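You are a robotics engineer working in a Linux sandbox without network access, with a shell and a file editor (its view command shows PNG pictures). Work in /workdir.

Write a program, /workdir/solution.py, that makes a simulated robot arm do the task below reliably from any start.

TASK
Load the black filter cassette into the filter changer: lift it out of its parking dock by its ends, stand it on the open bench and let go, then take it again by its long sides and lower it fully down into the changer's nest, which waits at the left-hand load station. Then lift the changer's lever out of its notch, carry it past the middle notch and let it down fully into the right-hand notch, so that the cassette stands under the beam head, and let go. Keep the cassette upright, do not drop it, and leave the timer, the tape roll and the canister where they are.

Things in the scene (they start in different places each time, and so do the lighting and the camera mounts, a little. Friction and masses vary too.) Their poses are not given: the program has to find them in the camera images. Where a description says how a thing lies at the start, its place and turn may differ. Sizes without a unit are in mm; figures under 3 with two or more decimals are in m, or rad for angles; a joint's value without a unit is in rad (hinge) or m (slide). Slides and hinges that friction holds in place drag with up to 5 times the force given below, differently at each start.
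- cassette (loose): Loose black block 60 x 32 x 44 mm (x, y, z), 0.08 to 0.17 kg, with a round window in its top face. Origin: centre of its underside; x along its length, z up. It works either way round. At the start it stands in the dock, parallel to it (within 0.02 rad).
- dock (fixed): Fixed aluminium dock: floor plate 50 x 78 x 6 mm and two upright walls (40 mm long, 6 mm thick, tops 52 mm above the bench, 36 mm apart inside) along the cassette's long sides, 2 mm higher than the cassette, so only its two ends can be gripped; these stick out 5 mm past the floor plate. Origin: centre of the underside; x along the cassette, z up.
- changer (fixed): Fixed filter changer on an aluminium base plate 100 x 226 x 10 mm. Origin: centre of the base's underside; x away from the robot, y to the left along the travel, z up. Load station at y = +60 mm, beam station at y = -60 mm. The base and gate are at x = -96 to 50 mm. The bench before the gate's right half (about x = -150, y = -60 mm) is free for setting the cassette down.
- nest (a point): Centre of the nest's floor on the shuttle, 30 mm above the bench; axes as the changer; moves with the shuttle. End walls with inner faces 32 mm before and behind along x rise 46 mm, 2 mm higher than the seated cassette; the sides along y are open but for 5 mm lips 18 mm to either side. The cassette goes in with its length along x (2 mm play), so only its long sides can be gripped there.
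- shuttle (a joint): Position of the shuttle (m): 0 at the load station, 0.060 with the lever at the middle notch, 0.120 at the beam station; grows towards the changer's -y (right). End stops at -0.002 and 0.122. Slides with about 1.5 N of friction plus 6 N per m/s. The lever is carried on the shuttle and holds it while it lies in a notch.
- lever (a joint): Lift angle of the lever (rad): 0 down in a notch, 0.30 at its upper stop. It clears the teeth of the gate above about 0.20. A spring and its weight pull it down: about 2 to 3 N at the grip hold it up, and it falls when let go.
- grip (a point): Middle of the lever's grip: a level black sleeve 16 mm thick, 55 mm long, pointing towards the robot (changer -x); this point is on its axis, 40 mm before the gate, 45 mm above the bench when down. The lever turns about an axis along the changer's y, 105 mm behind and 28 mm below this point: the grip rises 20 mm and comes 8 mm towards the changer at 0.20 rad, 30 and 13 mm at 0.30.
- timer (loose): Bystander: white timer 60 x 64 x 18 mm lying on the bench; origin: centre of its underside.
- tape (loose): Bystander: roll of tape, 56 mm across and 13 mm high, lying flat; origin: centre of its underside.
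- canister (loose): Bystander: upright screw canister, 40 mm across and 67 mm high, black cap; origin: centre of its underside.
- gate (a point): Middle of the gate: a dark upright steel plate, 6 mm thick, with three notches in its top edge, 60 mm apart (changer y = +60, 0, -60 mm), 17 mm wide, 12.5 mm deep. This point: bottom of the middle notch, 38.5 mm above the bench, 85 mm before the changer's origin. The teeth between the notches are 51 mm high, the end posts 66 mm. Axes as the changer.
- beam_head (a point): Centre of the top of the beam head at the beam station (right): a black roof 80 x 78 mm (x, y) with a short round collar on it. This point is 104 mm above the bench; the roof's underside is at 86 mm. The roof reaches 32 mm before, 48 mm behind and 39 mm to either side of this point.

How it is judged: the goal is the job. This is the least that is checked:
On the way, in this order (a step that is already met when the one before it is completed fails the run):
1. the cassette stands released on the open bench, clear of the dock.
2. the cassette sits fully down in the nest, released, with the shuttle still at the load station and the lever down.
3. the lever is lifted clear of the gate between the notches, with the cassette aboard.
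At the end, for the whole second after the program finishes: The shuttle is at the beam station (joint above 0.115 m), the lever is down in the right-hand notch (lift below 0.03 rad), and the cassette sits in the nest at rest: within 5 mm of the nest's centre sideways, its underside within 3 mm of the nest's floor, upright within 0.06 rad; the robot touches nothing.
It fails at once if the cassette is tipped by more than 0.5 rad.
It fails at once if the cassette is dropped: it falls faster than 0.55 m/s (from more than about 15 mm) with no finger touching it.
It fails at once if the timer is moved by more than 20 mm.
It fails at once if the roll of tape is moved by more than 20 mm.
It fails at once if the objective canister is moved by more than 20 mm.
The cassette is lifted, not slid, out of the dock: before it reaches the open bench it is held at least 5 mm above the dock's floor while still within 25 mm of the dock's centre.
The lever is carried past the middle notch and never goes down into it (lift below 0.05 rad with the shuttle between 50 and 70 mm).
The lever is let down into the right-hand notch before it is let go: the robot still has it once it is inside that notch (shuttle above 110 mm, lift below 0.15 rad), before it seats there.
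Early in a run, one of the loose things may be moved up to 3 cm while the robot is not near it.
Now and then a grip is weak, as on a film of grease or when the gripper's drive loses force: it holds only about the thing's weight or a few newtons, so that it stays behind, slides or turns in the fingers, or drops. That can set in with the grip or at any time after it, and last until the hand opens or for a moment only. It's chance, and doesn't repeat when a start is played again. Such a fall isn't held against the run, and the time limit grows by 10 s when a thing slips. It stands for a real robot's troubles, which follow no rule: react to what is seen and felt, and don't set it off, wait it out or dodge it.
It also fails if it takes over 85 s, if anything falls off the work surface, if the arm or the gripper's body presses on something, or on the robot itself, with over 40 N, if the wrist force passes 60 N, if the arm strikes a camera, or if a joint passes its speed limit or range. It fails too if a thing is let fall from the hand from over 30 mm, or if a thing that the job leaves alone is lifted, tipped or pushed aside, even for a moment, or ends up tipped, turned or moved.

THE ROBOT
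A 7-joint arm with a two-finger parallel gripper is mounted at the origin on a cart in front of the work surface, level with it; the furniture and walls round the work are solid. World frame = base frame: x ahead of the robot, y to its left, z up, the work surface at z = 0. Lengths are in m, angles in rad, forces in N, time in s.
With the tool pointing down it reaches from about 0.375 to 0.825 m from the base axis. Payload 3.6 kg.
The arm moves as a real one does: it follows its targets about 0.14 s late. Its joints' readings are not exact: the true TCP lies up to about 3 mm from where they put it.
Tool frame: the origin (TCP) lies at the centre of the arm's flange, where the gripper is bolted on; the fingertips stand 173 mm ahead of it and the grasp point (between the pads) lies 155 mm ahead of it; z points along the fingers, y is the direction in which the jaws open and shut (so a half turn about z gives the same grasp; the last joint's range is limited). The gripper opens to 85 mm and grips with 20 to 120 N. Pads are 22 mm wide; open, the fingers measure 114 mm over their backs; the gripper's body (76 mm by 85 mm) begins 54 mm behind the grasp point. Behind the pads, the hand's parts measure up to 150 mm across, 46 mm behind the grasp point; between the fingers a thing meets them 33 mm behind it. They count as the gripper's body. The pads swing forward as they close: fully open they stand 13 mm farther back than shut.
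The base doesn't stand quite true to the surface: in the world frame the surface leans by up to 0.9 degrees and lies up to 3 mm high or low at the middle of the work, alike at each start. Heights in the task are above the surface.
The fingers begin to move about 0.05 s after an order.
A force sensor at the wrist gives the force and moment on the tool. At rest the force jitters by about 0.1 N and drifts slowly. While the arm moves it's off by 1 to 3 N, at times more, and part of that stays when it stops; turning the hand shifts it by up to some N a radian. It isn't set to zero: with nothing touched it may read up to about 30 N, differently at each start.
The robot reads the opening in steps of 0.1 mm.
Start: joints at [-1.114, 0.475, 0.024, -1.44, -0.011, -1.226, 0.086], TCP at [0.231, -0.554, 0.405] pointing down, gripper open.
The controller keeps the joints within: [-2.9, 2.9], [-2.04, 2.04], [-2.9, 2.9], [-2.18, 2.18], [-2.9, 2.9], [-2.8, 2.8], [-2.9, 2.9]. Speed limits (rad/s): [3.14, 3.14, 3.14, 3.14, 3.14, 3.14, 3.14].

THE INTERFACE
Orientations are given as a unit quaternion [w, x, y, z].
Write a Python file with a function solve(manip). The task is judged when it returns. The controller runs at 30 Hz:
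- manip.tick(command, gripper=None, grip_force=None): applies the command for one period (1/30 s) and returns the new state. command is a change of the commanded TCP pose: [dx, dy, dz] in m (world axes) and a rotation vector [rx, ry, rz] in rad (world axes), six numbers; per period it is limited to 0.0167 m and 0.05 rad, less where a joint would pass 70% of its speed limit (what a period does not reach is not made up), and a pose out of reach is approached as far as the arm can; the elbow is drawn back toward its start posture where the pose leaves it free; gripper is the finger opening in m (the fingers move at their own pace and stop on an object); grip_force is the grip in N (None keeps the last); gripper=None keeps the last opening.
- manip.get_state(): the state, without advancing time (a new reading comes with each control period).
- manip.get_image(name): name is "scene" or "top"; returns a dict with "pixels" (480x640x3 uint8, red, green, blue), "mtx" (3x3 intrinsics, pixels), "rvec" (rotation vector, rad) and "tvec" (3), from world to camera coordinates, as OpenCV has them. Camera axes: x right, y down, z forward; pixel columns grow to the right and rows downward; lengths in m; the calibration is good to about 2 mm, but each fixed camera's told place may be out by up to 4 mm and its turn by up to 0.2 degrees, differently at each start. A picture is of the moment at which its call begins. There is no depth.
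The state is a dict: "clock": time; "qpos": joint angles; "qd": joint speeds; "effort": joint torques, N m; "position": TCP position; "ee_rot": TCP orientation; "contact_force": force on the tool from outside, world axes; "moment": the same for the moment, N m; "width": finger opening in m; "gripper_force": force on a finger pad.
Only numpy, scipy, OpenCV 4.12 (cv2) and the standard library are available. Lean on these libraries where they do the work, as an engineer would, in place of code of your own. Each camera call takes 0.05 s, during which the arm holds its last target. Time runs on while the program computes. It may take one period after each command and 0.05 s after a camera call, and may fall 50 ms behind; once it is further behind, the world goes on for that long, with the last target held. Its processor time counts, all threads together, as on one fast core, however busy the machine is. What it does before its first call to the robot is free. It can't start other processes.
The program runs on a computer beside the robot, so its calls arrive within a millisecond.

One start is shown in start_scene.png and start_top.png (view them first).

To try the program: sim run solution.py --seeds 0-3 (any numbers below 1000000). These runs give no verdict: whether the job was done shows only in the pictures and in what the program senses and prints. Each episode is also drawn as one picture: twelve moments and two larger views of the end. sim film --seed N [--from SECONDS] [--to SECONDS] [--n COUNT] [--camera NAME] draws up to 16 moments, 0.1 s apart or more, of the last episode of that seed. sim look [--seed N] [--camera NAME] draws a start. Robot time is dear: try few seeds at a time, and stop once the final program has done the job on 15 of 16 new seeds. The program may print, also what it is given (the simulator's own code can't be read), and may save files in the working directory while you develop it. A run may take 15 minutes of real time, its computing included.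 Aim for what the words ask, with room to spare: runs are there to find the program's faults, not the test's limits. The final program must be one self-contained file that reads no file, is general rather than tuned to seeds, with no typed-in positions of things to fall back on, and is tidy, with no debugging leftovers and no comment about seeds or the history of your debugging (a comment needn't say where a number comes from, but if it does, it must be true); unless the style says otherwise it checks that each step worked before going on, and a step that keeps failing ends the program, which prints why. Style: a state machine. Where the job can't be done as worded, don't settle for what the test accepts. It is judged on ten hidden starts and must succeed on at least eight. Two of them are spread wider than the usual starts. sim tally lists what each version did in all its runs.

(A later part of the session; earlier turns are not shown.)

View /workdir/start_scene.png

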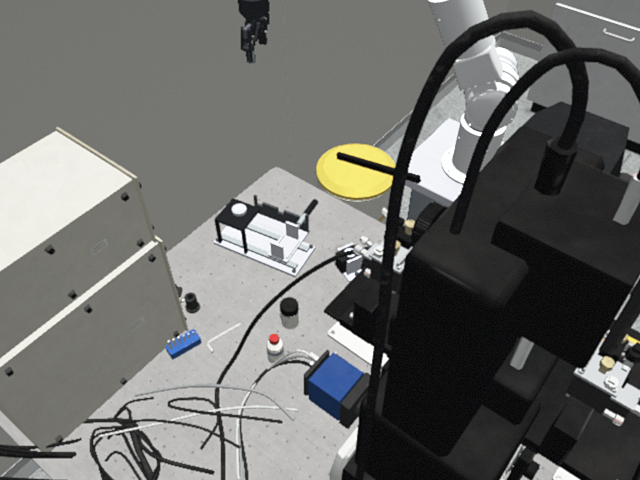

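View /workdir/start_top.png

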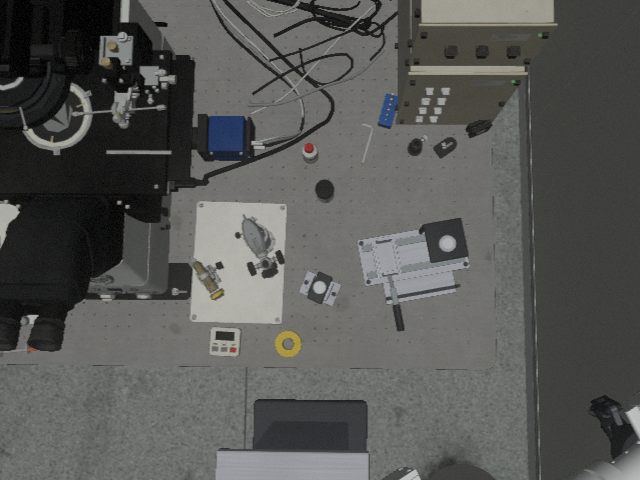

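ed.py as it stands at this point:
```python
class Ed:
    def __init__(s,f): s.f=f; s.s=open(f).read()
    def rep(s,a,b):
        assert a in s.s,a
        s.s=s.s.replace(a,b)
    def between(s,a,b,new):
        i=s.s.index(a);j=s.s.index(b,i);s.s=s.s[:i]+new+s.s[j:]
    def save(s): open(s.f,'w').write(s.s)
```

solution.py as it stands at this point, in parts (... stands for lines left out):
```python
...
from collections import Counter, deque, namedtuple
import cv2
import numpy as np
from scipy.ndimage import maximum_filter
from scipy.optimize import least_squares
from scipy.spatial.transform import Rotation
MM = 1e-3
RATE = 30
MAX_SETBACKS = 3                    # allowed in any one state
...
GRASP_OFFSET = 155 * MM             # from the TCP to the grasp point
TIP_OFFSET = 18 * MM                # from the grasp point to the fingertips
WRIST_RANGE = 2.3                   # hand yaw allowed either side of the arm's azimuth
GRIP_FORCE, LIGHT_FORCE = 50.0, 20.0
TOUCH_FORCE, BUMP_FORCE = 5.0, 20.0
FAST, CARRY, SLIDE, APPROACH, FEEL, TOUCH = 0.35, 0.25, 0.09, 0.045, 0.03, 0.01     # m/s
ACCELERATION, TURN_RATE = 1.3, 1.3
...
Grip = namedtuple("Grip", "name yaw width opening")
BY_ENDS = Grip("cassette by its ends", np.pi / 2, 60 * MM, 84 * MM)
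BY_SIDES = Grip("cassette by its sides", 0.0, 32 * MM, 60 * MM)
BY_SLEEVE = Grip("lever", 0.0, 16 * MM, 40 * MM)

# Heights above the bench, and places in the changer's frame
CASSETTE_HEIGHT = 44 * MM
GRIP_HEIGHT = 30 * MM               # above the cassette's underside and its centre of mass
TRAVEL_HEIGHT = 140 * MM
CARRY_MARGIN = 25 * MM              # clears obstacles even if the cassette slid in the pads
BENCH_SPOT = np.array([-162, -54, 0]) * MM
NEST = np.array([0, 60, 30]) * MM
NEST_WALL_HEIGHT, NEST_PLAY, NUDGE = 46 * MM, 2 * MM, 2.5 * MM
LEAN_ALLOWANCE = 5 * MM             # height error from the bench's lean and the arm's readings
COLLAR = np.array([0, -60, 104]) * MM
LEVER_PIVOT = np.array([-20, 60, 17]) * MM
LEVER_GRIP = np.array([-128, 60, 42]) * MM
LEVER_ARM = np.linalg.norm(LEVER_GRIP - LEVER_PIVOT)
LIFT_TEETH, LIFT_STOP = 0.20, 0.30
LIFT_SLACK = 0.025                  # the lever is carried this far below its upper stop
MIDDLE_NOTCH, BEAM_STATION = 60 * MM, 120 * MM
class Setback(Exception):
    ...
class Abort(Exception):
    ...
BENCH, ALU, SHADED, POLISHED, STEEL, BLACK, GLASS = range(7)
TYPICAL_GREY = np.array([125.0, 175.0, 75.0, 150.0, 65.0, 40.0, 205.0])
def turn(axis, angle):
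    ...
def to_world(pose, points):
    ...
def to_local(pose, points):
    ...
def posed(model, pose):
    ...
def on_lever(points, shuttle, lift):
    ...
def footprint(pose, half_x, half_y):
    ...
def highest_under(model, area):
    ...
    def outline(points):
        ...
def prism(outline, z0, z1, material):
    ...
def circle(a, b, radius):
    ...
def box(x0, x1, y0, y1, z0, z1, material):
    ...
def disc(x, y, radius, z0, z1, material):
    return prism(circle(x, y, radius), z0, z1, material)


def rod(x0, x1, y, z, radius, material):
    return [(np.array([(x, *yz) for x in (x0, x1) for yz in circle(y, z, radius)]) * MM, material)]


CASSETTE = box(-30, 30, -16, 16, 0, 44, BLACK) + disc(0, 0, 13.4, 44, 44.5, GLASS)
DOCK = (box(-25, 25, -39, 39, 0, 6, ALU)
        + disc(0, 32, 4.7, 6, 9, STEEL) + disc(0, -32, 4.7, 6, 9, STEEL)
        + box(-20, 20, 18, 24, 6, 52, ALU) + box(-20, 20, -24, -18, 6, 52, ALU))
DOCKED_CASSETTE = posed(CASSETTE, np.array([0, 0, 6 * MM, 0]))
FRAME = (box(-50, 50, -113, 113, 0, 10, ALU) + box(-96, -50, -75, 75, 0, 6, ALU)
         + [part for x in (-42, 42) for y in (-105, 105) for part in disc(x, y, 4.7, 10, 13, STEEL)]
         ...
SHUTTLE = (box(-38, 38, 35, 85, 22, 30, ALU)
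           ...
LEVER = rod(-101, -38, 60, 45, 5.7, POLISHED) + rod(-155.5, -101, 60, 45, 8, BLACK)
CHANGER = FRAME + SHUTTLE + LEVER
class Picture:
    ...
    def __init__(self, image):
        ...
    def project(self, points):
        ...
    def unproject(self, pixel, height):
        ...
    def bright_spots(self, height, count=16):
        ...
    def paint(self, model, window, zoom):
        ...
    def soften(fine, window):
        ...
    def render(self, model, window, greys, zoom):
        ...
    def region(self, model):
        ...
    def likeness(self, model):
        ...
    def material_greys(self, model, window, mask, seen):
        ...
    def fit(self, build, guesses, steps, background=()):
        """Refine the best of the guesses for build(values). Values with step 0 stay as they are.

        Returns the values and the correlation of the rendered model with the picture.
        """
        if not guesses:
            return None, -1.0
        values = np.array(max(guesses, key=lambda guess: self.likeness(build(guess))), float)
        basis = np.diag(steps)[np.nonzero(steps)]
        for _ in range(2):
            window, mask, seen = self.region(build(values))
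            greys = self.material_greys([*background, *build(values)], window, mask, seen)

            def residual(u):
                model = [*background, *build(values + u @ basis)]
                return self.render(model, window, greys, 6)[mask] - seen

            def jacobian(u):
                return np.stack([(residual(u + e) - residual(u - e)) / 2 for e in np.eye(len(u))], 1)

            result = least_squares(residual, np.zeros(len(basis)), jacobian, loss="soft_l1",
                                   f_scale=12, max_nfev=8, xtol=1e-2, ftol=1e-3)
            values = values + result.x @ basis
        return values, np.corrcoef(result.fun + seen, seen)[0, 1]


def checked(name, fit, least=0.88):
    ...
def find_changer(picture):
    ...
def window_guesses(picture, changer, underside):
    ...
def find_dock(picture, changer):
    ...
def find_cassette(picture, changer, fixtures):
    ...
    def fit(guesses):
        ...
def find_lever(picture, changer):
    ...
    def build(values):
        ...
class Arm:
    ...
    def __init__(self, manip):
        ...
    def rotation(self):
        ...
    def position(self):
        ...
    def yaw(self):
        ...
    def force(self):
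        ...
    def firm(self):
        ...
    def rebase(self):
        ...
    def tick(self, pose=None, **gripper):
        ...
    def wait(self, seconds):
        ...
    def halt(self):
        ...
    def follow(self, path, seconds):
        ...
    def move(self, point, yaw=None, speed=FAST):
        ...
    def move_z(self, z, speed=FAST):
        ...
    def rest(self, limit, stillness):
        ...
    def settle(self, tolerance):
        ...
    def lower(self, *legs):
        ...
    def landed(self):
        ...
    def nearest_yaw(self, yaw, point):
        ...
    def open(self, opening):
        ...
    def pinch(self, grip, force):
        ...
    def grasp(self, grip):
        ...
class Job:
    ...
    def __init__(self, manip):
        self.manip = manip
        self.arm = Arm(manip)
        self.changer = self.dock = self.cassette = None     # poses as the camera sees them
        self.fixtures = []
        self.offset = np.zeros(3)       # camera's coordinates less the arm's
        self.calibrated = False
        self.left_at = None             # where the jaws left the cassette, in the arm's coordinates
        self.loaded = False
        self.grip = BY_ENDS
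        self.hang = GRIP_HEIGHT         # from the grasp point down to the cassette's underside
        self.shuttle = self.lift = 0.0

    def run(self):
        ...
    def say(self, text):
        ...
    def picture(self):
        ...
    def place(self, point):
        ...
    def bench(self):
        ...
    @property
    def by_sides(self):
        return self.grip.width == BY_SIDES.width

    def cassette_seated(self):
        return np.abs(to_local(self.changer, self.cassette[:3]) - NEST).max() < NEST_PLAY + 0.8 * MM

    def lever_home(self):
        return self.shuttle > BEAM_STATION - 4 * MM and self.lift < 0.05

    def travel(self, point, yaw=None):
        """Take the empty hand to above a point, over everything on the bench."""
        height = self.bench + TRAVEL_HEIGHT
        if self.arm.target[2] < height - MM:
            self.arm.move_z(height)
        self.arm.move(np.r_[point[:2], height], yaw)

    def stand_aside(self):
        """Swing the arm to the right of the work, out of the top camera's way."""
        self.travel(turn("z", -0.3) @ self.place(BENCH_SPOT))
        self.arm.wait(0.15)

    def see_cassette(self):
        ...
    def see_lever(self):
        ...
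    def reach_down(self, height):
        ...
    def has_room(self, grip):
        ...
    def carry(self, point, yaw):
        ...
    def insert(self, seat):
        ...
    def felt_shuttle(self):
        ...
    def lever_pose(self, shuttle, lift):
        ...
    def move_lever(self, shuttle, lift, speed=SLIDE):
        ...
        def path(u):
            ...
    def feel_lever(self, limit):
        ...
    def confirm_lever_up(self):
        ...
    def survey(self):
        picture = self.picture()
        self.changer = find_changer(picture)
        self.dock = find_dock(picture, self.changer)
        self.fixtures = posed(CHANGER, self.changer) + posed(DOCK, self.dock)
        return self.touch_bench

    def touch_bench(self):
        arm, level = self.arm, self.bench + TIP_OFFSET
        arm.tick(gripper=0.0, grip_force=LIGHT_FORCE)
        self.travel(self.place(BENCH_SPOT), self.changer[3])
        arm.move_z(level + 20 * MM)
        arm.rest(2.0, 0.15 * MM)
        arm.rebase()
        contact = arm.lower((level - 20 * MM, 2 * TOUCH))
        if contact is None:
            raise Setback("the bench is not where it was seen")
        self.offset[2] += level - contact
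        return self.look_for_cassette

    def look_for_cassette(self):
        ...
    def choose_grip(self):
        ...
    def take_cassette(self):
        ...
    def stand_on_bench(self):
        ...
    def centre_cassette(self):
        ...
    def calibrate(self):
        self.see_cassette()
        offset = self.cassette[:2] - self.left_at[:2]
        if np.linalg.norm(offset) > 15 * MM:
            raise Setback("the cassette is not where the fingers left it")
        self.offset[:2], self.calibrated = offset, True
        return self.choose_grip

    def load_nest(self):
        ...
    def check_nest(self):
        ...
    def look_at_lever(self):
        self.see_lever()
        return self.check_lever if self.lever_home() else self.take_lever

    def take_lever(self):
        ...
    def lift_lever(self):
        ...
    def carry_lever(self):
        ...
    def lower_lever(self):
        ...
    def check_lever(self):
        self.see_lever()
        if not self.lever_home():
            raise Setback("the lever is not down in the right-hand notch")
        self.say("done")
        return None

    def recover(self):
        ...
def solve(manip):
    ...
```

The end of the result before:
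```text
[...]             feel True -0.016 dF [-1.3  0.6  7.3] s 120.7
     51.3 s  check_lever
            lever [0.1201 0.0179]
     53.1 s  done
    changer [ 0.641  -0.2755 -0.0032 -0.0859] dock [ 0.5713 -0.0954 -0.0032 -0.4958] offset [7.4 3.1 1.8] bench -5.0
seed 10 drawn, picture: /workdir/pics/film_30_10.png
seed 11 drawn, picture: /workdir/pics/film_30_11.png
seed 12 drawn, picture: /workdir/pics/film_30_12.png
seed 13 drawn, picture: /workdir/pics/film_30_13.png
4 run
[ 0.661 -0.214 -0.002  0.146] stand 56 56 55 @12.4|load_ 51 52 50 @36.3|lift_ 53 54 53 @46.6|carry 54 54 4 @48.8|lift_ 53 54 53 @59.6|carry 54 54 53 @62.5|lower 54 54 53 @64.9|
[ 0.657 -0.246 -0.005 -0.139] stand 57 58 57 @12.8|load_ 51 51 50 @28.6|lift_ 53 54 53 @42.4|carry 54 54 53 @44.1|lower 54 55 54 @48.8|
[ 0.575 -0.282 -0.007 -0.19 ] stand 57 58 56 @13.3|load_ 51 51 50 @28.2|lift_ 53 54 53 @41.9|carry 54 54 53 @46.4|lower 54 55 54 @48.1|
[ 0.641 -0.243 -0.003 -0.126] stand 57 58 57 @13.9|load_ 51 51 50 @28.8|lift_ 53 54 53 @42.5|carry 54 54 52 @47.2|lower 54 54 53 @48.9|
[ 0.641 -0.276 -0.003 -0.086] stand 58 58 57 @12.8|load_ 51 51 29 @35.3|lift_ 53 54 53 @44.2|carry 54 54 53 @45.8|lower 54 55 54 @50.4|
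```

```bash
cd /workdir; python3 - <<'E'
from ed import Ed
e=Ed('solution.py')
e.rep("BENCH_SPOT = np.array([-162, -54, 0]) * MM\n","BENCH_SPOTS = np.array([(-162, y, 0) for y in (-35, -45, -55, -65)]) * MM\nDOCK_CLEARANCE = 125 * MM\n")
e.rep("@ self.place(BENCH_SPOT))","@ self.place(BENCH_SPOTS[-1]))")
e.rep("self.place(BENCH_SPOT)","self.place(self.spot)")
e.rep("""        return self.touch_bench
""","""        clear = np.linalg.norm(to_world(self.changer, BENCH_SPOTS) - self.dock[:3], axis=1) > DOCK_CLEARANCE
        self.spot = BENCH_SPOTS[clear][0] if clear.any() else BENCH_SPOTS[-1]
        return self.touch_bench
""")
e.rep("""        self.fixtures = []
""","""        self.fixtures = []
        self.spot = None                # where to stand the cassette, in the changer's frame
""")
e.rep("""offset, True
        return self.choose_grip""","""offset, True
        self.grip = BY_SIDES
        return self.take_cassette""")
e.rep("return self.check_lever if self.lever_home() else self.take_lever","return self.take_lever")
e.between("    def lever_home","    def travel(","")
e.rep("if not self.lever_home():","if self.shuttle < BEAM_STATION - 4 * MM or self.lift > 0.05:")
e.rep("""        self.say("done")
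""","""        self.say("done: the loaded shuttle is latched at the beam station")
""")
e.save()
E
sed -n '1,62p;255,800p' solution.py; awk 'length>105' solution.py
```

```text
"""Load the filter cassette into the changer and shift it under the beam head.

The top camera finds things by fitting rendered models to its picture. Its offset from
the hand is larger than the nest's play, so it is measured during the job: on the bench
the jaws centre the cassette along both of its axes, and the camera then sees it at a
place that the arm knows. Heights are found by touch. After any setback the robot lets
go safely, looks again and goes on from what it sees.
"""
from collections import Counter, deque, namedtuple

import cv2
import numpy as np
from scipy.ndimage import maximum_filter
from scipy.optimize import least_squares
from scipy.spatial.transform import Rotation

MM = 1e-3
RATE = 30
MAX_SETBACKS = 3                    # allowed in any one state

# Hand
GRASP_OFFSET = 155 * MM             # from the TCP to the grasp point
TIP_OFFSET = 18 * MM                # from the grasp point to the fingertips
WRIST_RANGE = 2.3                   # hand yaw allowed either side of the arm's azimuth
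GRIP_FORCE, LIGHT_FORCE = 50.0, 20.0
TOUCH_FORCE, BUMP_FORCE = 5.0, 20.0
FAST, CARRY, SLIDE, APPROACH, FEEL, TOUCH = 0.35, 0.25, 0.09, 0.045, 0.03, 0.01     # m/s
ACCELERATION, TURN_RATE = 1.3, 1.3

# Ways to hold something: hand yaw relative to it, its width, and the opening to approach it
Grip = namedtuple("Grip", "name yaw width opening")
BY_ENDS = Grip("cassette by its ends", np.pi / 2, 60 * MM, 84 * MM)
BY_SIDES = Grip("cassette by its sides", 0.0, 32 * MM, 60 * MM)
BY_SLEEVE = Grip("lever", 0.0, 16 * MM, 40 * MM)

# Heights above the bench, and places in the changer's frame
CASSETTE_HEIGHT = 44 * MM
GRIP_HEIGHT = 30 * MM               # above the cassette's underside and its centre of mass
TRAVEL_HEIGHT = 140 * MM
CARRY_MARGIN = 25 * MM              # clears obstacles even if the cassette slid in the pads
BENCH_SPOTS = np.array([(-162, y, 0) for y in (-35, -45, -55, -65)]) * MM
DOCK_CLEARANCE = 125 * MM
NEST = np.array([0, 60, 30]) * MM
NEST_WALL_HEIGHT, NEST_PLAY, NUDGE = 46 * MM, 2 * MM, 2.5 * MM
LEAN_ALLOWANCE = 5 * MM             # height error from the bench's lean and the arm's readings
COLLAR = np.array([0, -60, 104]) * MM
LEVER_PIVOT = np.array([-20, 60, 17]) * MM
LEVER_GRIP = np.array([-128, 60, 42]) * MM
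LEVER_ARM = np.linalg.norm(LEVER_GRIP - LEVER_PIVOT)
LIFT_TEETH, LIFT_STOP = 0.20, 0.30
LIFT_SLACK = 0.025                  # the lever is carried this far below its upper stop
MIDDLE_NOTCH, BEAM_STATION = 60 * MM, 120 * MM


class Setback(Exception):
    """A step did not work, but can be tried again."""


class Abort(Exception):
    """The job cannot go on."""




def window_guesses(picture, changer, underside):
    """Poses of an upright cassette that put its window on a bright spot other than the collar."""
    height = underside + CASSETTE_HEIGHT
    collar = picture.unproject(picture.project(to_world(changer, [COLLAR]))[0], height)
    return [np.r_[spot[:2], underside, yaw] for spot in picture.bright_spots(height)
            if np.linalg.norm(spot - collar) > 25 * MM
            for yaw in np.linspace(-np.pi / 2, np.pi / 2, 16, endpoint=False)]


def find_dock(picture, changer):
    return checked("dock", picture.fit(lambda pose: posed(DOCK + DOCKED_CASSETTE, pose),
                                       window_guesses(picture, changer, changer[2]),
                                       [MM, MM, 0, 0.03], posed(CHANGER, changer)))


def find_cassette(picture, changer, fixtures):
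    """The cassette's pose, upright on the bench or on whatever fixture is under it."""
    def fit(guesses):
        return picture.fit(lambda pose: posed(CASSETTE, pose), guesses, [MM, MM, 0, 0.03], fixtures)

    pose = checked("cassette", fit(window_guesses(picture, changer, changer[2])), least=0.6)
    window = picture.project(pose[None, :3] + [0, 0, CASSETTE_HEIGHT])[0]
    support = max(changer[2], highest_under(fixtures, footprint(pose, 20 * MM, 10 * MM)))
    centre = picture.unproject(window, support + CASSETTE_HEIGHT)
    return checked("upright cassette", fit([np.r_[centre[:2], support, pose[3]]]))


def find_lever(picture, changer):
    """The shuttle's position and the lever's lift."""
    def build(values):
        return posed([(on_lever(points, *values), material) for points, material in LEVER], changer)

    guesses = [(shuttle, lift) for shuttle in np.linspace(0, BEAM_STATION, 31)
               for lift in (0, LIFT_TEETH)]
    return checked("lever", picture.fit(build, guesses, [MM, 0.02], posed(FRAME, changer)), least=0.8)


# ---------------------------------------------------------------- arm

class Arm:
    """Guarded motion. A hand pose is (x, y, z, yaw, tilt), of the grasp point."""

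    def __init__(self, manip):
        self.manip = manip
        self.state = manip.get_state()
        self.forces = deque([self.state["contact_force"]], maxlen=4)
        self.unloaded = self.force      # the wrist's reading at the start of the last descent
        self.held = None
        self.rebase()
        self.target = np.r_[self.position, self.yaw, 0.0]

    @property
    def rotation(self):
        return Rotation.from_quat(np.roll(self.state["ee_rot"], -1))

    @property
    def position(self):
        return self.state["position"] + self.rotation.apply([0, 0, GRASP_OFFSET])

    @property
    def yaw(self):
        x_axis = self.rotation.apply([1, 0, 0])
        return np.arctan2(x_axis[1], x_axis[0])

    @property
    def force(self):
        return np.mean(self.forces, axis=0)

    @property
    def firm(self):
        """A grip that weakens shows as a fall in the pads' force."""
        return self.state["gripper_force"] > 0.85 * GRIP_FORCE

    def rebase(self):
        """Commands are increments: take the measured pose as the one commanded so far."""
        self.sent_tcp, self.sent_rotation = np.array(self.state["position"]), self.rotation

    def tick(self, pose=None, **gripper):
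        if pose is not None:
            self.target = np.array(pose, float)
        rotation = Rotation.from_euler("ZYX", [self.target[3], self.target[4], np.pi])
        tcp = self.target[:3] - rotation.apply([0, 0, GRASP_OFFSET])
        command = np.r_[tcp - self.sent_tcp, (rotation * self.sent_rotation.inv()).as_rotvec()]
        self.state = self.manip.tick(command, **gripper)
        self.sent_tcp, self.sent_rotation = tcp, rotation
        self.forces.append(self.state["contact_force"])
        if self.held and self.state["width"] < self.held.width - 5 * MM:
            name, self.held = self.held.name, None
            raise Setback(f"lost hold of the {name}")

    def wait(self, seconds):
        for _ in range(round(seconds * RATE)):
            self.tick()

    def halt(self):
        """Take back the distance by which the target runs ahead of the arm."""
        self.tick(np.r_[self.position, self.target[3:]])

    def follow(self, path, seconds):
        """Run smoothly along path(u), u from 0 to 1. Stop at a bump, but not at a load easing."""
        harmless = np.array([self.force, self.unloaded])
        for t in np.linspace(0, 1, int(np.ceil(max(seconds, 0.2) * RATE)) + 1)[1:]:
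            self.tick(path(t * t * (3 - 2 * t)))
            if np.linalg.norm(self.state["contact_force"] - harmless, axis=1).min() > BUMP_FORCE:
                self.halt()
                raise Setback("bumped into something")

    def move(self, point, yaw=None, speed=FAST):
        start = self.target
        change = np.r_[point, start[3] if yaw is None else yaw, 0.0] - start
        distance, angle = np.linalg.norm(change[:3]), np.linalg.norm(change[3:])
        seconds = max(1.5 * distance / speed, np.sqrt(6 * distance / ACCELERATION),
                      1.5 * angle / TURN_RATE)
        self.follow(lambda u: start + u * change, seconds)

    def move_z(self, z, speed=FAST):
        self.move(np.r_[self.target[:2], z], speed=speed)

    def rest(self, limit, stillness):
        """Wait, for limit seconds at most, until the arm has stopped creeping."""
        recent = deque(maxlen=8)
        for _ in range(round(limit * RATE)):
            self.tick()
            recent.append(self.position)
            if len(recent) == recent.maxlen and np.ptp(recent, axis=0).max() < stillness:
                return

    def settle(self, tolerance):
        """In free air: wait until the arm stays on its target, trimming a lasting error."""
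        for _ in range(2):
            on_target = 0
            for _ in range(round(1.2 * RATE)):
                self.tick()
                near = np.linalg.norm(self.position - self.target[:3]) < tolerance
                on_target = on_target + 1 if near else 0
                if on_target == 4:
                    return
            self.rest(0.6, tolerance / 2)
            self.rebase()

    def lower(self, *legs):
        """Descend by legs of (height, speed). Returns the height of a contact, or None."""
        self.unloaded = self.force
        for height, speed in legs:
            while self.target[2] > height:
                self.tick(self.target - [0, 0, min(speed / RATE, self.target[2] - height), 0, 0])
                if self.landed():
                    return self.position[2]
        for _ in range(round(0.3 * RATE)):      # the arm is still catching up with its target
            self.tick()
            if self.landed():
                return self.position[2]
        return None

    def landed(self):
        """On a push from below, stop and feel again: a contact keeps its force, noise does not."""
        if self.state["contact_force"][2] - self.unloaded[2] < TOUCH_FORCE:
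            return False
        self.tick(np.r_[self.target[:2], self.position[2] - 0.2 * MM, self.target[3:]])
        self.wait(0.2)
        return self.force[2] - self.unloaded[2] > TOUCH_FORCE / 2

    def nearest_yaw(self, yaw, point):
        """Of the hand yaws that give the same grasp, the nearest that the wrist can reach."""
        azimuth = np.arctan2(point[1], point[0])
        options = [y for y in yaw + np.pi * np.arange(-2, 3) if abs(y - azimuth) < WRIST_RANGE]
        return min(options, key=lambda y: abs(y - self.target[3]))

    def open(self, opening):
        self.held = None
        for _ in range(RATE):
            self.tick(gripper=opening)
            if self.state["width"] > opening - 2 * MM:
                return
        raise Setback("the fingers do not open")

    def pinch(self, grip, force):
        """Close until the fingers stop, and check that they stopped on the right thing."""
        widths = deque(maxlen=6)
        for _ in range(round(1.5 * RATE)):
            self.tick(gripper=0.0, grip_force=force)
            widths.append(self.state["width"])
            if widths[-1] < grip.width + 3 * MM and np.ptp(widths) < 0.3 * MM:
                break
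        if abs(widths[-1] - grip.width) > 3 * MM:
            raise Setback(f"the fingers closed to {widths[-1] / MM:.0f} mm on the {grip.name}")

    def grasp(self, grip):
        self.pinch(grip, GRIP_FORCE)
        if not self.firm:
            raise Setback(f"no firm hold of the {grip.name}")
        self.held = grip


# ---------------------------------------------------------------- the job

class Job:
    """The state machine. Each state is a method that returns the next state."""

    def __init__(self, manip):
        self.manip = manip
        self.arm = Arm(manip)
        self.changer = self.dock = self.cassette = None     # poses as the camera sees them
        self.fixtures = []
        self.spot = None                # where to stand the cassette, in the changer's frame
        self.offset = np.zeros(3)       # camera's coordinates less the arm's
        self.calibrated = False
        self.left_at = None             # where the jaws left the cassette, in the arm's coordinates
        self.loaded = False
        self.grip = BY_ENDS
        self.hang = GRIP_HEIGHT         # from the grasp point down to the cassette's underside
        self.shuttle = self.lift = 0.0

    def run(self):
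        state, setbacks = self.survey, Counter()
        while state:
            name = state.__name__
            self.say(name)
            try:
                state = state()
            except Setback as setback:
                self.say(f"{name} failed: {setback}")
                setbacks[name] += 1
                if setbacks[name] > MAX_SETBACKS:
                    raise Abort(f"{name} keeps failing: {setback}") from setback
                state = state if name in ("survey", "touch_bench") else self.recover

    def say(self, text):
        print(f"{self.arm.state['clock']:5.1f} s  {text}")

    # Helpers

    def picture(self):
        return Picture(self.manip.get_image("top"))

    def place(self, point):
        """A point of the changer's frame in the arm's coordinates."""
        return to_world(self.changer, point) - self.offset

    @property
    def bench(self):
        return self.changer[2] - self.offset[2]

    @property
    def by_sides(self):
        return self.grip.width == BY_SIDES.width

    def cassette_seated(self):
        return np.abs(to_local(self.changer, self.cassette[:3]) - NEST).max() < NEST_PLAY + 0.8 * MM

    def travel(self, point, yaw=None):
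        """Take the empty hand to above a point, over everything on the bench."""
        height = self.bench + TRAVEL_HEIGHT
        if self.arm.target[2] < height - MM:
            self.arm.move_z(height)
        self.arm.move(np.r_[point[:2], height], yaw)

    def stand_aside(self):
        """Swing the arm to the right of the work, out of the top camera's way."""
        self.travel(turn("z", -0.3) @ self.place(BENCH_SPOTS[-1]))
        self.arm.wait(0.15)

    def see_cassette(self):
        self.stand_aside()
        self.cassette = find_cassette(self.picture(), self.changer, self.fixtures)

    def see_lever(self):
        self.stand_aside()
        self.shuttle, self.lift = find_lever(self.picture(), self.changer)

    def reach_down(self, height):
        """Lower the open fingers round something, to a grasp at this height."""
        self.arm.move_z(min(self.arm.target[2], height + 42 * MM))
        self.arm.settle(2 * MM)
        if self.arm.lower((height, APPROACH)) is not None:
            raise Setback("a finger landed on something")

    def has_room(self, grip):
        """Whether the open fingers miss the fixtures where the cassette stands."""
        hand = self.cassette + [0, 0, 0, grip.yaw]
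        inner, outer = grip.width / 2 + 2 * MM, grip.opening / 2 + 16 * MM
        fingers = [to_world(hand, [(x, side * y, 0) for x in (-13 * MM, 13 * MM) for y in (inner, outer)])
                   for side in (-1, 1)]
        tips = hand[2] + GRIP_HEIGHT - TIP_OFFSET
        return all(highest_under(self.fixtures, finger) < tips for finger in fingers)

    def carry(self, point, yaw):
        """Lift the cassette and take it to above a point, no higher than the way requires."""
        arm = self.arm
        way = np.vstack([footprint(np.r_[end + self.offset, 0], 38 * MM, 38 * MM)
                         for end in (arm.target[:3], point)])
        obstacle = highest_under(self.fixtures, way) - self.offset[2]
        underside = max(self.bench, obstacle) + CARRY_MARGIN
        arm.move_z(underside + self.hang, CARRY)
        arm.move(np.r_[point[:2], underside + self.hang], arm.nearest_yaw(yaw, point), CARRY)

    def insert(self, seat):
        """Descend into the nest, steadying the arm above the walls and again above the lips.

        Returns how far above the seat the cassette was stopped.
        """
        walls = seat + NEST_WALL_HEIGHT
        stages = ((2 * MM, [(walls + 7 * MM, FEEL)]),
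                  (0.6 * MM, [(walls - 2 * MM, 1.5 * TOUCH), (seat + 11 * MM, FEEL)]),
                  (0.6 * MM, [(seat - LEAN_ALLOWANCE, TOUCH)]))
        for tolerance, legs in stages:
            if self.arm.target[2] > legs[-1][0]:
                self.arm.settle(tolerance)
                contact = self.arm.lower(*legs)
                if contact is not None:
                    return contact - seat
        return 0.0

    def felt_shuttle(self):
        """The shuttle's position, from where the hand on the lever really is."""
        return NEST[1] - to_local(self.changer, self.arm.position + self.offset)[1]

    def lever_pose(self, shuttle, lift):
        return np.r_[self.place(on_lever(LEVER_GRIP, shuttle, lift)), self.changer[3], lift]

    def move_lever(self, shuttle, lift, speed=SLIDE):
        start = np.array([self.shuttle, self.lift])
        change = [shuttle, lift] - start

        def path(u):
            if not self.arm.firm and self.felt_shuttle() < MIDDLE_NOTCH - 15 * MM:
                self.arm.halt()
                raise Setback("the grip on the lever has weakened")
            self.shuttle, self.lift = start + u * change
            return self.lever_pose(self.shuttle, self.lift)

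        self.arm.follow(path, 1.5 * np.hypot(change[0], change[1] * LEVER_ARM) / speed)

    def feel_lever(self, limit):
        """Turn the lever slowly towards a lift. Returns whether it met a stop on the way."""
        arm = self.arm
        arm.tick(self.lever_pose(self.shuttle, self.lift))
        arm.wait(0.2)
        direction, rest = np.sign(limit - self.lift), arm.force
        while (limit - self.lift) * direction > 0:
            self.lift += direction * TOUCH / LEVER_ARM / RATE
            before = arm.target[:3]
            arm.tick(self.lever_pose(self.shuttle, self.lift))
            heading = (arm.target[:3] - before) / np.linalg.norm(arm.target[:3] - before)
            if (rest - arm.state["contact_force"]) @ heading > TOUCH_FORCE:
                self.lift -= direction * (arm.target[:3] - arm.position) @ heading / LEVER_ARM
                arm.tick(self.lever_pose(self.shuttle, self.lift))
                return True
        return False

    def confirm_lever_up(self):
        """The upper stop can only be felt if the lever is up and still firmly in the fingers."""
        if not self.feel_lever(LIFT_STOP + 0.07):
            raise Setback("the lever slipped in the fingers")
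        self.move_lever(self.shuttle, self.lift - LIFT_SLACK)

    # States

    def survey(self):
        picture = self.picture()
        self.changer = find_changer(picture)
        self.dock = find_dock(picture, self.changer)
        self.fixtures = posed(CHANGER, self.changer) + posed(DOCK, self.dock)
        clear = np.linalg.norm(to_world(self.changer, BENCH_SPOTS) - self.dock[:3], axis=1) > DOCK_CLEARANCE
        self.spot = BENCH_SPOTS[clear][0] if clear.any() else BENCH_SPOTS[-1]
        return self.touch_bench

    def touch_bench(self):
        arm, level = self.arm, self.bench + TIP_OFFSET
        arm.tick(gripper=0.0, grip_force=LIGHT_FORCE)
        self.travel(self.place(self.spot), self.changer[3])
        arm.move_z(level + 20 * MM)
        arm.rest(2.0, 0.15 * MM)
        arm.rebase()
        contact = arm.lower((level - 20 * MM, 2 * TOUCH))
        if contact is None:
            raise Setback("the bench is not where it was seen")
        self.offset[2] += level - contact
        return self.look_for_cassette

    def look_for_cassette(self):
        self.see_cassette()
        if self.calibrated and self.cassette_seated():
            self.loaded = True
            return self.look_at_lever
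        return self.choose_grip

    def choose_grip(self):
        """The grip that is due, opened less or swapped for the other one if room is short."""
        order = (BY_SIDES, BY_ENDS) if self.calibrated else (BY_ENDS, BY_SIDES)
        options = [grip._replace(opening=grip.opening - less * MM) for grip in order for less in (0, 6, 12)]
        self.grip = next(filter(self.has_room, options), options[2])
        return self.take_cassette

    def take_cassette(self):
        arm, underside = self.arm, self.cassette[:3] - self.offset
        arm.tick(gripper=self.grip.opening)
        self.travel(underside, arm.nearest_yaw(self.cassette[3] + self.grip.yaw, underside))
        self.reach_down(underside[2] + GRIP_HEIGHT)
        arm.grasp(self.grip)
        self.hang = arm.position[2] - underside[2]
        return self.load_nest if self.calibrated and self.by_sides else self.stand_on_bench

    def stand_on_bench(self):
        arm, level = self.arm, self.bench + self.hang
        self.carry(self.place(self.spot), self.changer[3] + self.grip.yaw)
        arm.move_z(level + CARRY_MARGIN + 5 * MM, CARRY)
        arm.settle(3 * MM)
        # A weak grip slides without a felt contact, but the last height is below the bench.
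        arm.lower((level + 5 * MM, FEEL), (level - 9 * MM, TOUCH))
        self.left_at = arm.position
        arm.open(self.grip.width + 18 * MM)
        return self.centre_cassette

    def centre_cassette(self):
        """The jaws have centred the cassette along one axis; pinch it along the other."""
        arm = self.arm
        first_axis = arm.rotation.apply([0, 1, 0])
        grip = BY_ENDS if self.by_sides else BY_SIDES
        arm.move_z(self.bench + CASSETTE_HEIGHT + TIP_OFFSET + 12 * MM)
        arm.tick(gripper=grip.opening)
        arm.move(arm.target[:3], arm.nearest_yaw(self.changer[3] + grip.yaw, self.left_at))
        self.reach_down(self.bench + GRIP_HEIGHT)
        arm.pinch(grip, LIGHT_FORCE)
        arm.rest(0.6, 0.3 * MM)
        self.left_at = arm.position + first_axis * ((self.left_at - arm.position) @ first_axis)
        arm.open(grip.width + 18 * MM)
        return self.calibrate

    def calibrate(self):
        self.see_cassette()
        offset = self.cassette[:2] - self.left_at[:2]
        if np.linalg.norm(offset) > 15 * MM:
            raise Setback("the cassette is not where the fingers left it")
        self.offset[:2], self.calibrated = offset, True
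        self.grip = BY_SIDES
        return self.take_cassette

    def load_nest(self):
        """Lower the cassette; if it lands on an end wall or a lip, try a little to either side."""
        arm, aim = self.arm, NEST.copy()
        seat = self.place(NEST)[2] + self.hang
        nudges = [iter((NUDGE, -NUDGE)), iter((NUDGE, -NUDGE))]
        self.carry(self.place(NEST), self.changer[3])
        while True:
            short = self.insert(seat)
            if short < LEAN_ALLOWANCE:
                break
            on_wall, near_floor = short > NEST_WALL_HEIGHT - LEAN_ALLOWANCE, short < 13 * MM
            axis = 0 if on_wall else 1
            nudge = next(nudges[axis], None) if on_wall or near_floor else None
            if nudge is None:
                if near_floor:          # no lip is that wide: the cassette hangs low in the pads
                    break
                raise Setback(f"the cassette stopped {short / MM:.0f} mm above the nest's floor")
            aim[axis] = NEST[axis] + nudge
            arm.move_z(seat + short + 3 * MM)
            arm.move(np.r_[self.place(aim)[:2], arm.target[2]])
        arm.open(BY_SIDES.width + 16 * MM)
        return self.check_nest

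    def check_nest(self):
        self.see_cassette()
        if not self.cassette_seated():
            raise Setback("the cassette does not sit in the nest")
        self.loaded = True
        return self.look_at_lever

    def look_at_lever(self):
        self.see_lever()
        return self.take_lever

    def take_lever(self):
        arm, pose = self.arm, self.lever_pose(self.shuttle, self.lift)
        arm.tick(gripper=BY_SLEEVE.opening)
        self.travel(pose[:3], pose[3])
        self.reach_down(pose[2])
        start = arm.target
        arm.follow(lambda u: start + u * (pose - start), 3 * abs(self.lift))
        arm.grasp(BY_SLEEVE)
        return self.lift_lever

    def lift_lever(self):
        self.move_lever(self.shuttle, LIFT_STOP - 0.04)
        self.confirm_lever_up()
        return self.carry_lever

    def carry_lever(self):
        before_notch = MIDDLE_NOTCH - 22 * MM
        if self.shuttle < before_notch - 10 * MM:
            self.move_lever(before_notch, self.lift)
            self.confirm_lever_up()
        self.move_lever(BEAM_STATION, self.lift)
        self.arm.wait(0.2)
        # The slide's friction can hold the arm short of its target.
        while self.felt_shuttle() < BEAM_STATION - 0.5 * MM:
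            if self.shuttle > BEAM_STATION + 20 * MM:
                raise Setback("the shuttle does not reach the beam station")
            self.shuttle += 2 * TOUCH / RATE
            self.arm.tick(self.lever_pose(self.shuttle, self.lift))
        self.shuttle = BEAM_STATION + 0.5 * MM
        self.confirm_lever_up()
        return self.lower_lever

    def lower_lever(self):
        seat = self.lift + LIFT_SLACK - LIFT_STOP
        self.move_lever(self.shuttle, seat + 0.04, FEEL)
        self.feel_lever(seat - 0.07)
        self.arm.open(BY_SLEEVE.opening)
        return self.check_lever

    def check_lever(self):
        self.see_lever()
        if self.shuttle < BEAM_STATION - 4 * MM or self.lift > 0.05:
            raise Setback("the lever is not down in the right-hand notch")
        self.say("done: the loaded shuttle is latched at the beam station")
        return None

    def recover(self):
        """Get the hand free without letting anything fall, then look again."""
        arm = self.arm
        if arm.held is self.grip:
            return self.stand_on_bench
        if arm.held is BY_SLEEVE:
            self.shuttle = self.felt_shuttle()
            self.feel_lever(0.0)
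        arm.open(min(max(arm.state["width"] + 16 * MM, BY_SLEEVE.opening), BY_ENDS.opening))
        return self.look_at_lever if self.loaded else self.look_for_cassette


def solve(manip):
    cv2.setNumThreads(1)
    try:
        Job(manip).run()
    except Abort as reason:
        print(f"stopped: {reason}")
        fingers = [to_world(hand, [(x, side * y, 0) for x in (-13 * MM, 13 * MM) for y in (inner, outer)])
        clear = np.linalg.norm(to_world(self.changer, BENCH_SPOTS) - self.dock[:3], axis=1) > DOCK_CLEARANCE
        options = [grip._replace(opening=grip.opening - less * MM) for grip in order for less in (0, 6, 12)]
```

```bash
cd /workdir; python3 - <<'E'
from ed import Ed
e=Ed('solution.py')
e.rep('''"""Of the hand yaws that give the same grasp, the nearest that the wrist can reach."""''','''"""Of the hand yaws that give the same grasp, a near one that suits the wrist's range."""''')
e.rep("abs(y - self.target[3]))","abs(y - self.target[3]) + 0.2 * abs(y - azimuth))")
e.rep("@ self.place(BENCH_SPOTS[-1]))","@ self.place(BENCH_SPOTS[-1]), self.changer[3])")
e.rep("def travel(self, point, yaw=None)","def travel(self, point, yaw)")
e.rep("# no lip is that wide: the cassette hangs low in the pads","# nudging did not help: it hangs low in the pads")
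e.rep("""        fingers = [to_world(hand, [(x, side * y, 0) for x in (-13 * MM, 13 * MM) for y in (inner, outer)])
                   for side in (-1, 1)]
""","""        corners = np.array([(x, y, 0) for x in (-13 * MM, 13 * MM) for y in (inner, outer)])
        fingers = to_world(hand, corners), to_world(hand, -corners)
""")
e.rep("""        clear = np.linalg.norm(to_world(self.changer, BENCH_SPOTS) - self.dock[:3], axis=1) > DOCK_CLEARANCE
        self.spot = BENCH_SPOTS[clear][0] if clear.any() else BENCH_SPOTS[-1]
""","""        dock = to_local(self.changer, self.dock[:3])
        self.spot = next((spot for spot in BENCH_SPOTS if np.linalg.norm(spot - dock) > DOCK_CLEARANCE),
                         BENCH_SPOTS[-1])
""")
e.rep("less * MM) for grip in order for less","less * MM)\n                   for grip in order for less")
e.rep('''        """Refine the best''','''        """Refine the best''')
e.rep("CASSETTE = box(","# Sizes in mm. Those of small details were measured in the camera's pictures.\nCASSETTE = box(")
e.rep("DOCKED_# Sizes","XX") if "DOCKED_# Sizes" in e.s else None
e.save()
E
grep -n "Sizes in mm" -A1 solution.py; sim run solution.py --seeds 100-107 > o1.txt; grep -E "^seed|peaks|failed|done|stopped|Error" o1.txt
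```

```text
129:# Sizes in mm. Those of small details were measured in the camera's pictures.
130-CASSETTE = box(-30, 30, -16, 16, 0, 44, BLACK) + disc(0, 0, 13.4, 44, 44.5, GLASS)
seed 100: ran (52.9 s, 1.2 s of it while the program computed)
  peaks (forces smoothed over 0.04 s; joint_speed as a share of its limit): {'wrist_N': 19.44, 'joint_speed': 0.52}
     51.5 s  done: the loaded shuttle is latched at the beam station
seed 101: ran (53.92 s, 1.18 s of it while the program computed)
  peaks (forces smoothed over 0.04 s; joint_speed as a share of its limit): {'wrist_N': 19.54, 'joint_speed': 0.53}
     52.6 s  done: the loaded shuttle is latched at the beam station
seed 102: ran (53.02 s, 1.12 s of it while the program computed)
  peaks (forces smoothed over 0.04 s; joint_speed as a share of its limit): {'wrist_N': 19.46, 'joint_speed': 0.52}
     51.7 s  done: the loaded shuttle is latched at the beam station
seed 103: ran (54.89 s, 1.19 s of it while the program computed)
  peaks (forces smoothed over 0.04 s; joint_speed as a share of its limit): {'wrist_N': 20.73, 'joint_speed': 0.34}
     53.5 s  done: the loaded shuttle is latched at the beam station
seed 104: ran (52.45 s, 1.22 s of it while the program computed)
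  peaks (forces smoothed over 0.04 s; joint_speed as a share of its limit): {'wrist_N': 21.22, 'joint_speed': 0.36}
     51.1 s  done: the loaded shuttle is latched at the beam station
seed 105: ran (54.14 s, 1.18 s of it while the program computed)
  peaks (forces smoothed over 0.04 s; joint_speed as a share of its limit): {'wrist_N': 17.81, 'joint_speed': 0.36}
     52.8 s  done: the loaded shuttle is latched at the beam station
seed 106: ran (58.38 s, 1.26 s of it while the program computed)
  peaks (forces smoothed over 0.04 s; joint_speed as a share of its limit): {'wrist_N': 17.97, 'joint_speed': 0.39}
     27.1 s  load_nest failed: lost hold of the cassette by its sides
     57.0 s  done: the loaded shuttle is latched at the beam station
seed 107: ran (53.52 s, 1.18 s of it while the program computed)
  peaks (forces smoothed over 0.04 s; joint_speed as a share of its limit): {'wrist_N': 20.78, 'joint_speed': 0.58}
     52.2 s  done: the loaded shuttle is latched at the beam station
seed 100 drawn, picture: /workdir/pics/film_38_100.png
seed 101 drawn, picture: /workdir/pics/film_38_101.png
seed 102 drawn, picture: /workdir/pics/film_38_102.png
seed 103 drawn, picture: /workdir/pics/film_38_103.png
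seed 104 drawn, picture: /workdir/pics/film_38_104.png
seed 105 drawn, picture: /workdir/pics/film_38_105.png
seed 106 drawn, picture: /workdir/pics/film_38_106.png
seed 107 drawn, picture: /workdir/pics/film_38_107.png
```

```bash
cd /workdir; sim run solution.py --seeds 108-115 > o2.txt; grep -E "^seed.*ran|peaks|failed|done|stopped|Error" o2.txt; sim tally | tail -4; python3 - <<'E'
import cv2,glob,numpy as np
T=[]
for s in range(100,116):
    im=cv2.imread(sorted(glob.glob('pics/film_*_%d.png'%s))[-1])
    t=np.hstack([im[820:1035,175:485],im[790:1005,770:960]]);cv2.putText(t,str(s),(3,15),0,.6,(0,0,255),2);T.append(t)
cv2.imwrite('a.png',np.vstack([np.hstack(T[i:i+4]) for i in range(0,16,4)]))
E
```

View /workdir/a.png

```text
seed 108: ran (52.77 s, 1.17 s of it while the program computed)
  peaks (forces smoothed over 0.04 s; joint_speed as a share of its limit): {'wrist_N': 21.08, 'joint_speed': 0.53}
     51.4 s  done: the loaded shuttle is latched at the beam station
seed 109: ran (52.85 s, 1.15 s of it while the program computed)
  peaks (forces smoothed over 0.04 s; joint_speed as a share of its limit): {'wrist_N': 19.58, 'joint_speed': 0.34}
     51.5 s  done: the loaded shuttle is latched at the beam station
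seed 110: ran (52.97 s, 1.1 s of it while the program computed)
  peaks (forces smoothed over 0.04 s; joint_speed as a share of its limit): {'wrist_N': 16.76, 'joint_speed': 0.35}
     51.6 s  done: the loaded shuttle is latched at the beam station
seed 111: ran (55.0 s, 1.17 s of it while the program computed)
  peaks (forces smoothed over 0.04 s; joint_speed as a share of its limit): {'wrist_N': 22.21, 'joint_speed': 0.34}
     53.6 s  done: the loaded shuttle is latched at the beam station
seed 112: ran (51.51 s, 1.21 s of it while the program computed)
  peaks (forces smoothed over 0.04 s; joint_speed as a share of its limit): {'wrist_N': 18.17, 'joint_speed': 0.43}
     50.2 s  done: the loaded shuttle is latched at the beam station
seed 113: ran (54.9 s, 1.2 s of it while the program computed)
  peaks (forces smoothed over 0.04 s; joint_speed as a share of its limit): {'wrist_N': 23.91, 'joint_speed': 0.34}
     53.5 s  done: the loaded shuttle is latched at the beam station
seed 114: ran (53.31 s, 1.14 s of it while the program computed)
  peaks (forces smoothed over 0.04 s; joint_speed as a share of its limit): {'wrist_N': 17.42, 'joint_speed': 0.36}
     52.0 s  done: the loaded shuttle is latched at the beam station
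seed 115: ran (54.37 s, 1.2 s of it while the program computed)
  peaks (forces smoothed over 0.04 s; joint_speed as a share of its limit): {'wrist_N': 21.02, 'joint_speed': 0.34}
     53.0 s  done: the loaded shuttle is latched at the beam station
version 7, dev.py: 1 runs, on seeds 8; peak wrist force 22 N, highest fall 8 mm, largest shift of a thing to be left alone 0 mm
version 8, dev.py: 1 runs, on seeds 9; peak wrist force 20 N, highest fall 0 mm, largest shift of a thing to be left alone 0 mm
version 9, dev.py: 4 runs, on seeds 10-13; peak wrist force 20 N, highest fall 0 mm, largest shift of a thing to be left alone 0 mm
version 10, solution.py as it stands: 16 runs, on seeds 100-115; peak wrist force 24 N, highest fall 0 mm, largest shift of a thing to be left alone 0 mm
```

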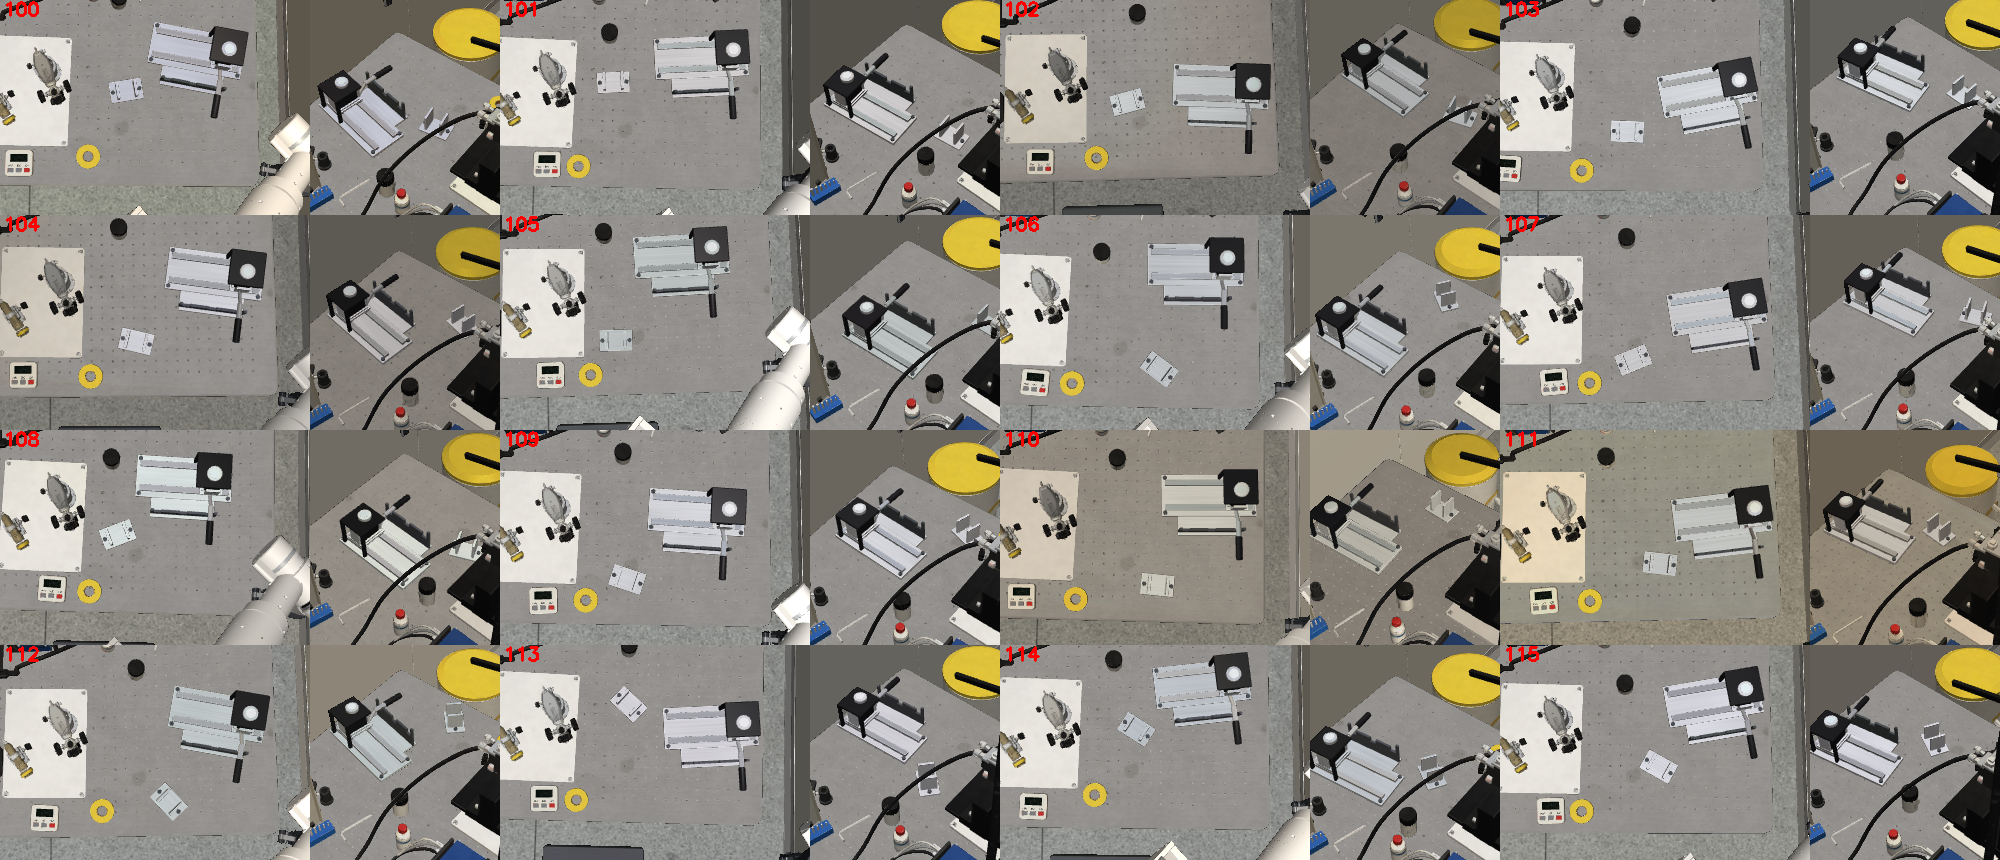

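```bash
cd /workdir; sim film --seed 106 --from 26 --to 29 --n 6 --camera scene; sim tally; grep -A24 "seed 106: ran" o1.txt | sed -n 8,20p; grep -n "open(\|seed\|pickle" solution.py
```

```text
picture: /workdir/pics/part_2_106.png
version 1, cap.py: 16 runs, on seeds 0-15; peak wrist force 0 N, highest fall 0 mm, largest shift of a thing to be left alone 0 mm
version 2, probe.py: 1 runs, on seeds 2; peak wrist force 18 N, highest fall 0 mm, largest shift of a thing to be left alone 0 mm
version 3, dev.py: 1 runs, on seeds 1; peak wrist force 22 N, highest fall 0 mm, largest shift of a thing to be left alone 0 mm
version 4, dev.py: 4 runs, on seeds 2-5; peak wrist force 21 N, highest fall 0 mm, largest shift of a thing to be left alone 0 mm
version 5, dev.py: 1 runs, on seeds 6; peak wrist force 34 N, highest fall 0 mm, largest shift of a thing to be left alone 0 mm
version 6, dev.py: 1 runs, on seeds 7; peak wrist force 14 N, highest fall 55 mm, largest shift of a thing to be left alone 0 mm
version 7, dev.py: 1 runs, on seeds 8; peak wrist force 22 N, highest fall 8 mm, largest shift of a thing to be left alone 0 mm
version 8, dev.py: 1 runs, on seeds 9; peak wrist force 20 N, highest fall 0 mm, largest shift of a thing to be left alone 0 mm
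version 9, dev.py: 4 runs, on seeds 10-13; peak wrist force 20 N, highest fall 0 mm, largest shift of a thing to be left alone 0 mm
version 10, solution.py as it stands: 16 runs, on seeds 100-115; peak wrist force 24 N, highest fall 0 mm, largest shift of a thing to be left alone 0 mm
      7.8 s  take_cassette
     11.8 s  stand_on_bench
     15.8 s  centre_cassette
     21.1 s  calibrate
     22.9 s  take_cassette
     26.6 s  load_nest
     27.1 s  load_nest failed: lost hold of the cassette by its sides
     27.1 s  recover
     27.3 s  look_for_cassette
     28.9 s  choose_grip
     28.9 s  take_cassette
     32.5 s  load_nest
     39.4 s  check_nest
426:    def open(self, opening):
671:        arm.open(self.grip.width + 18 * MM)
686:        arm.open(grip.width + 18 * MM)
718:        arm.open(BY_SIDES.width + 16 * MM)
768:        self.arm.open(BY_SLEEVE.opening)
786:        arm.open(min(max(arm.state["width"] + 16 * MM, BY_SLEEVE.opening), BY_ENDS.opening))
```

View /workdir/pics/part_2_106.png

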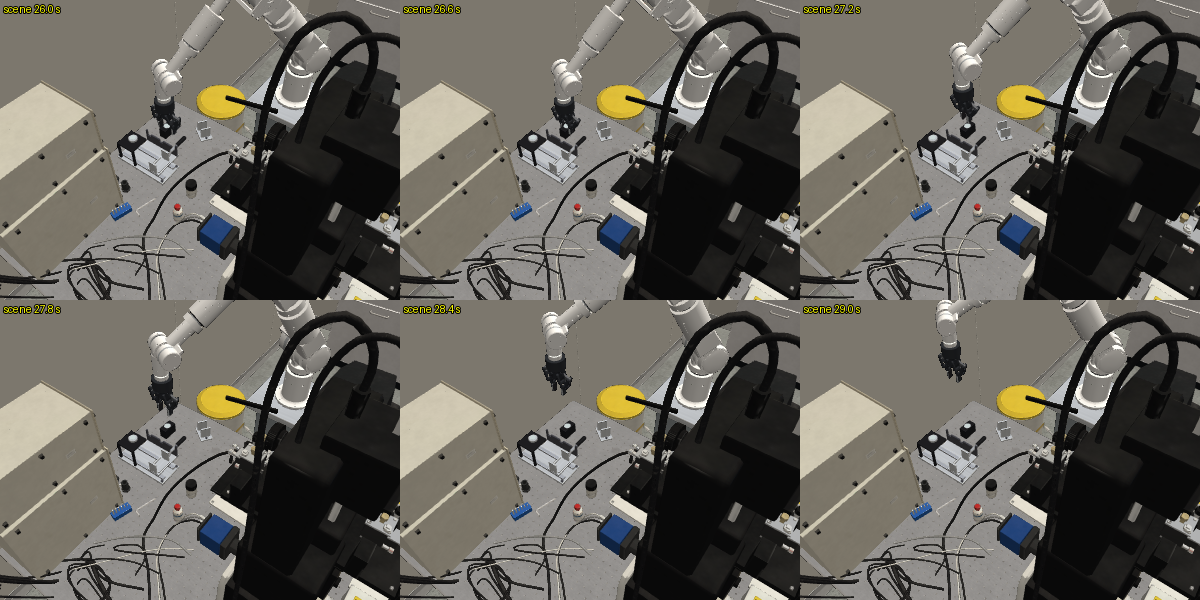

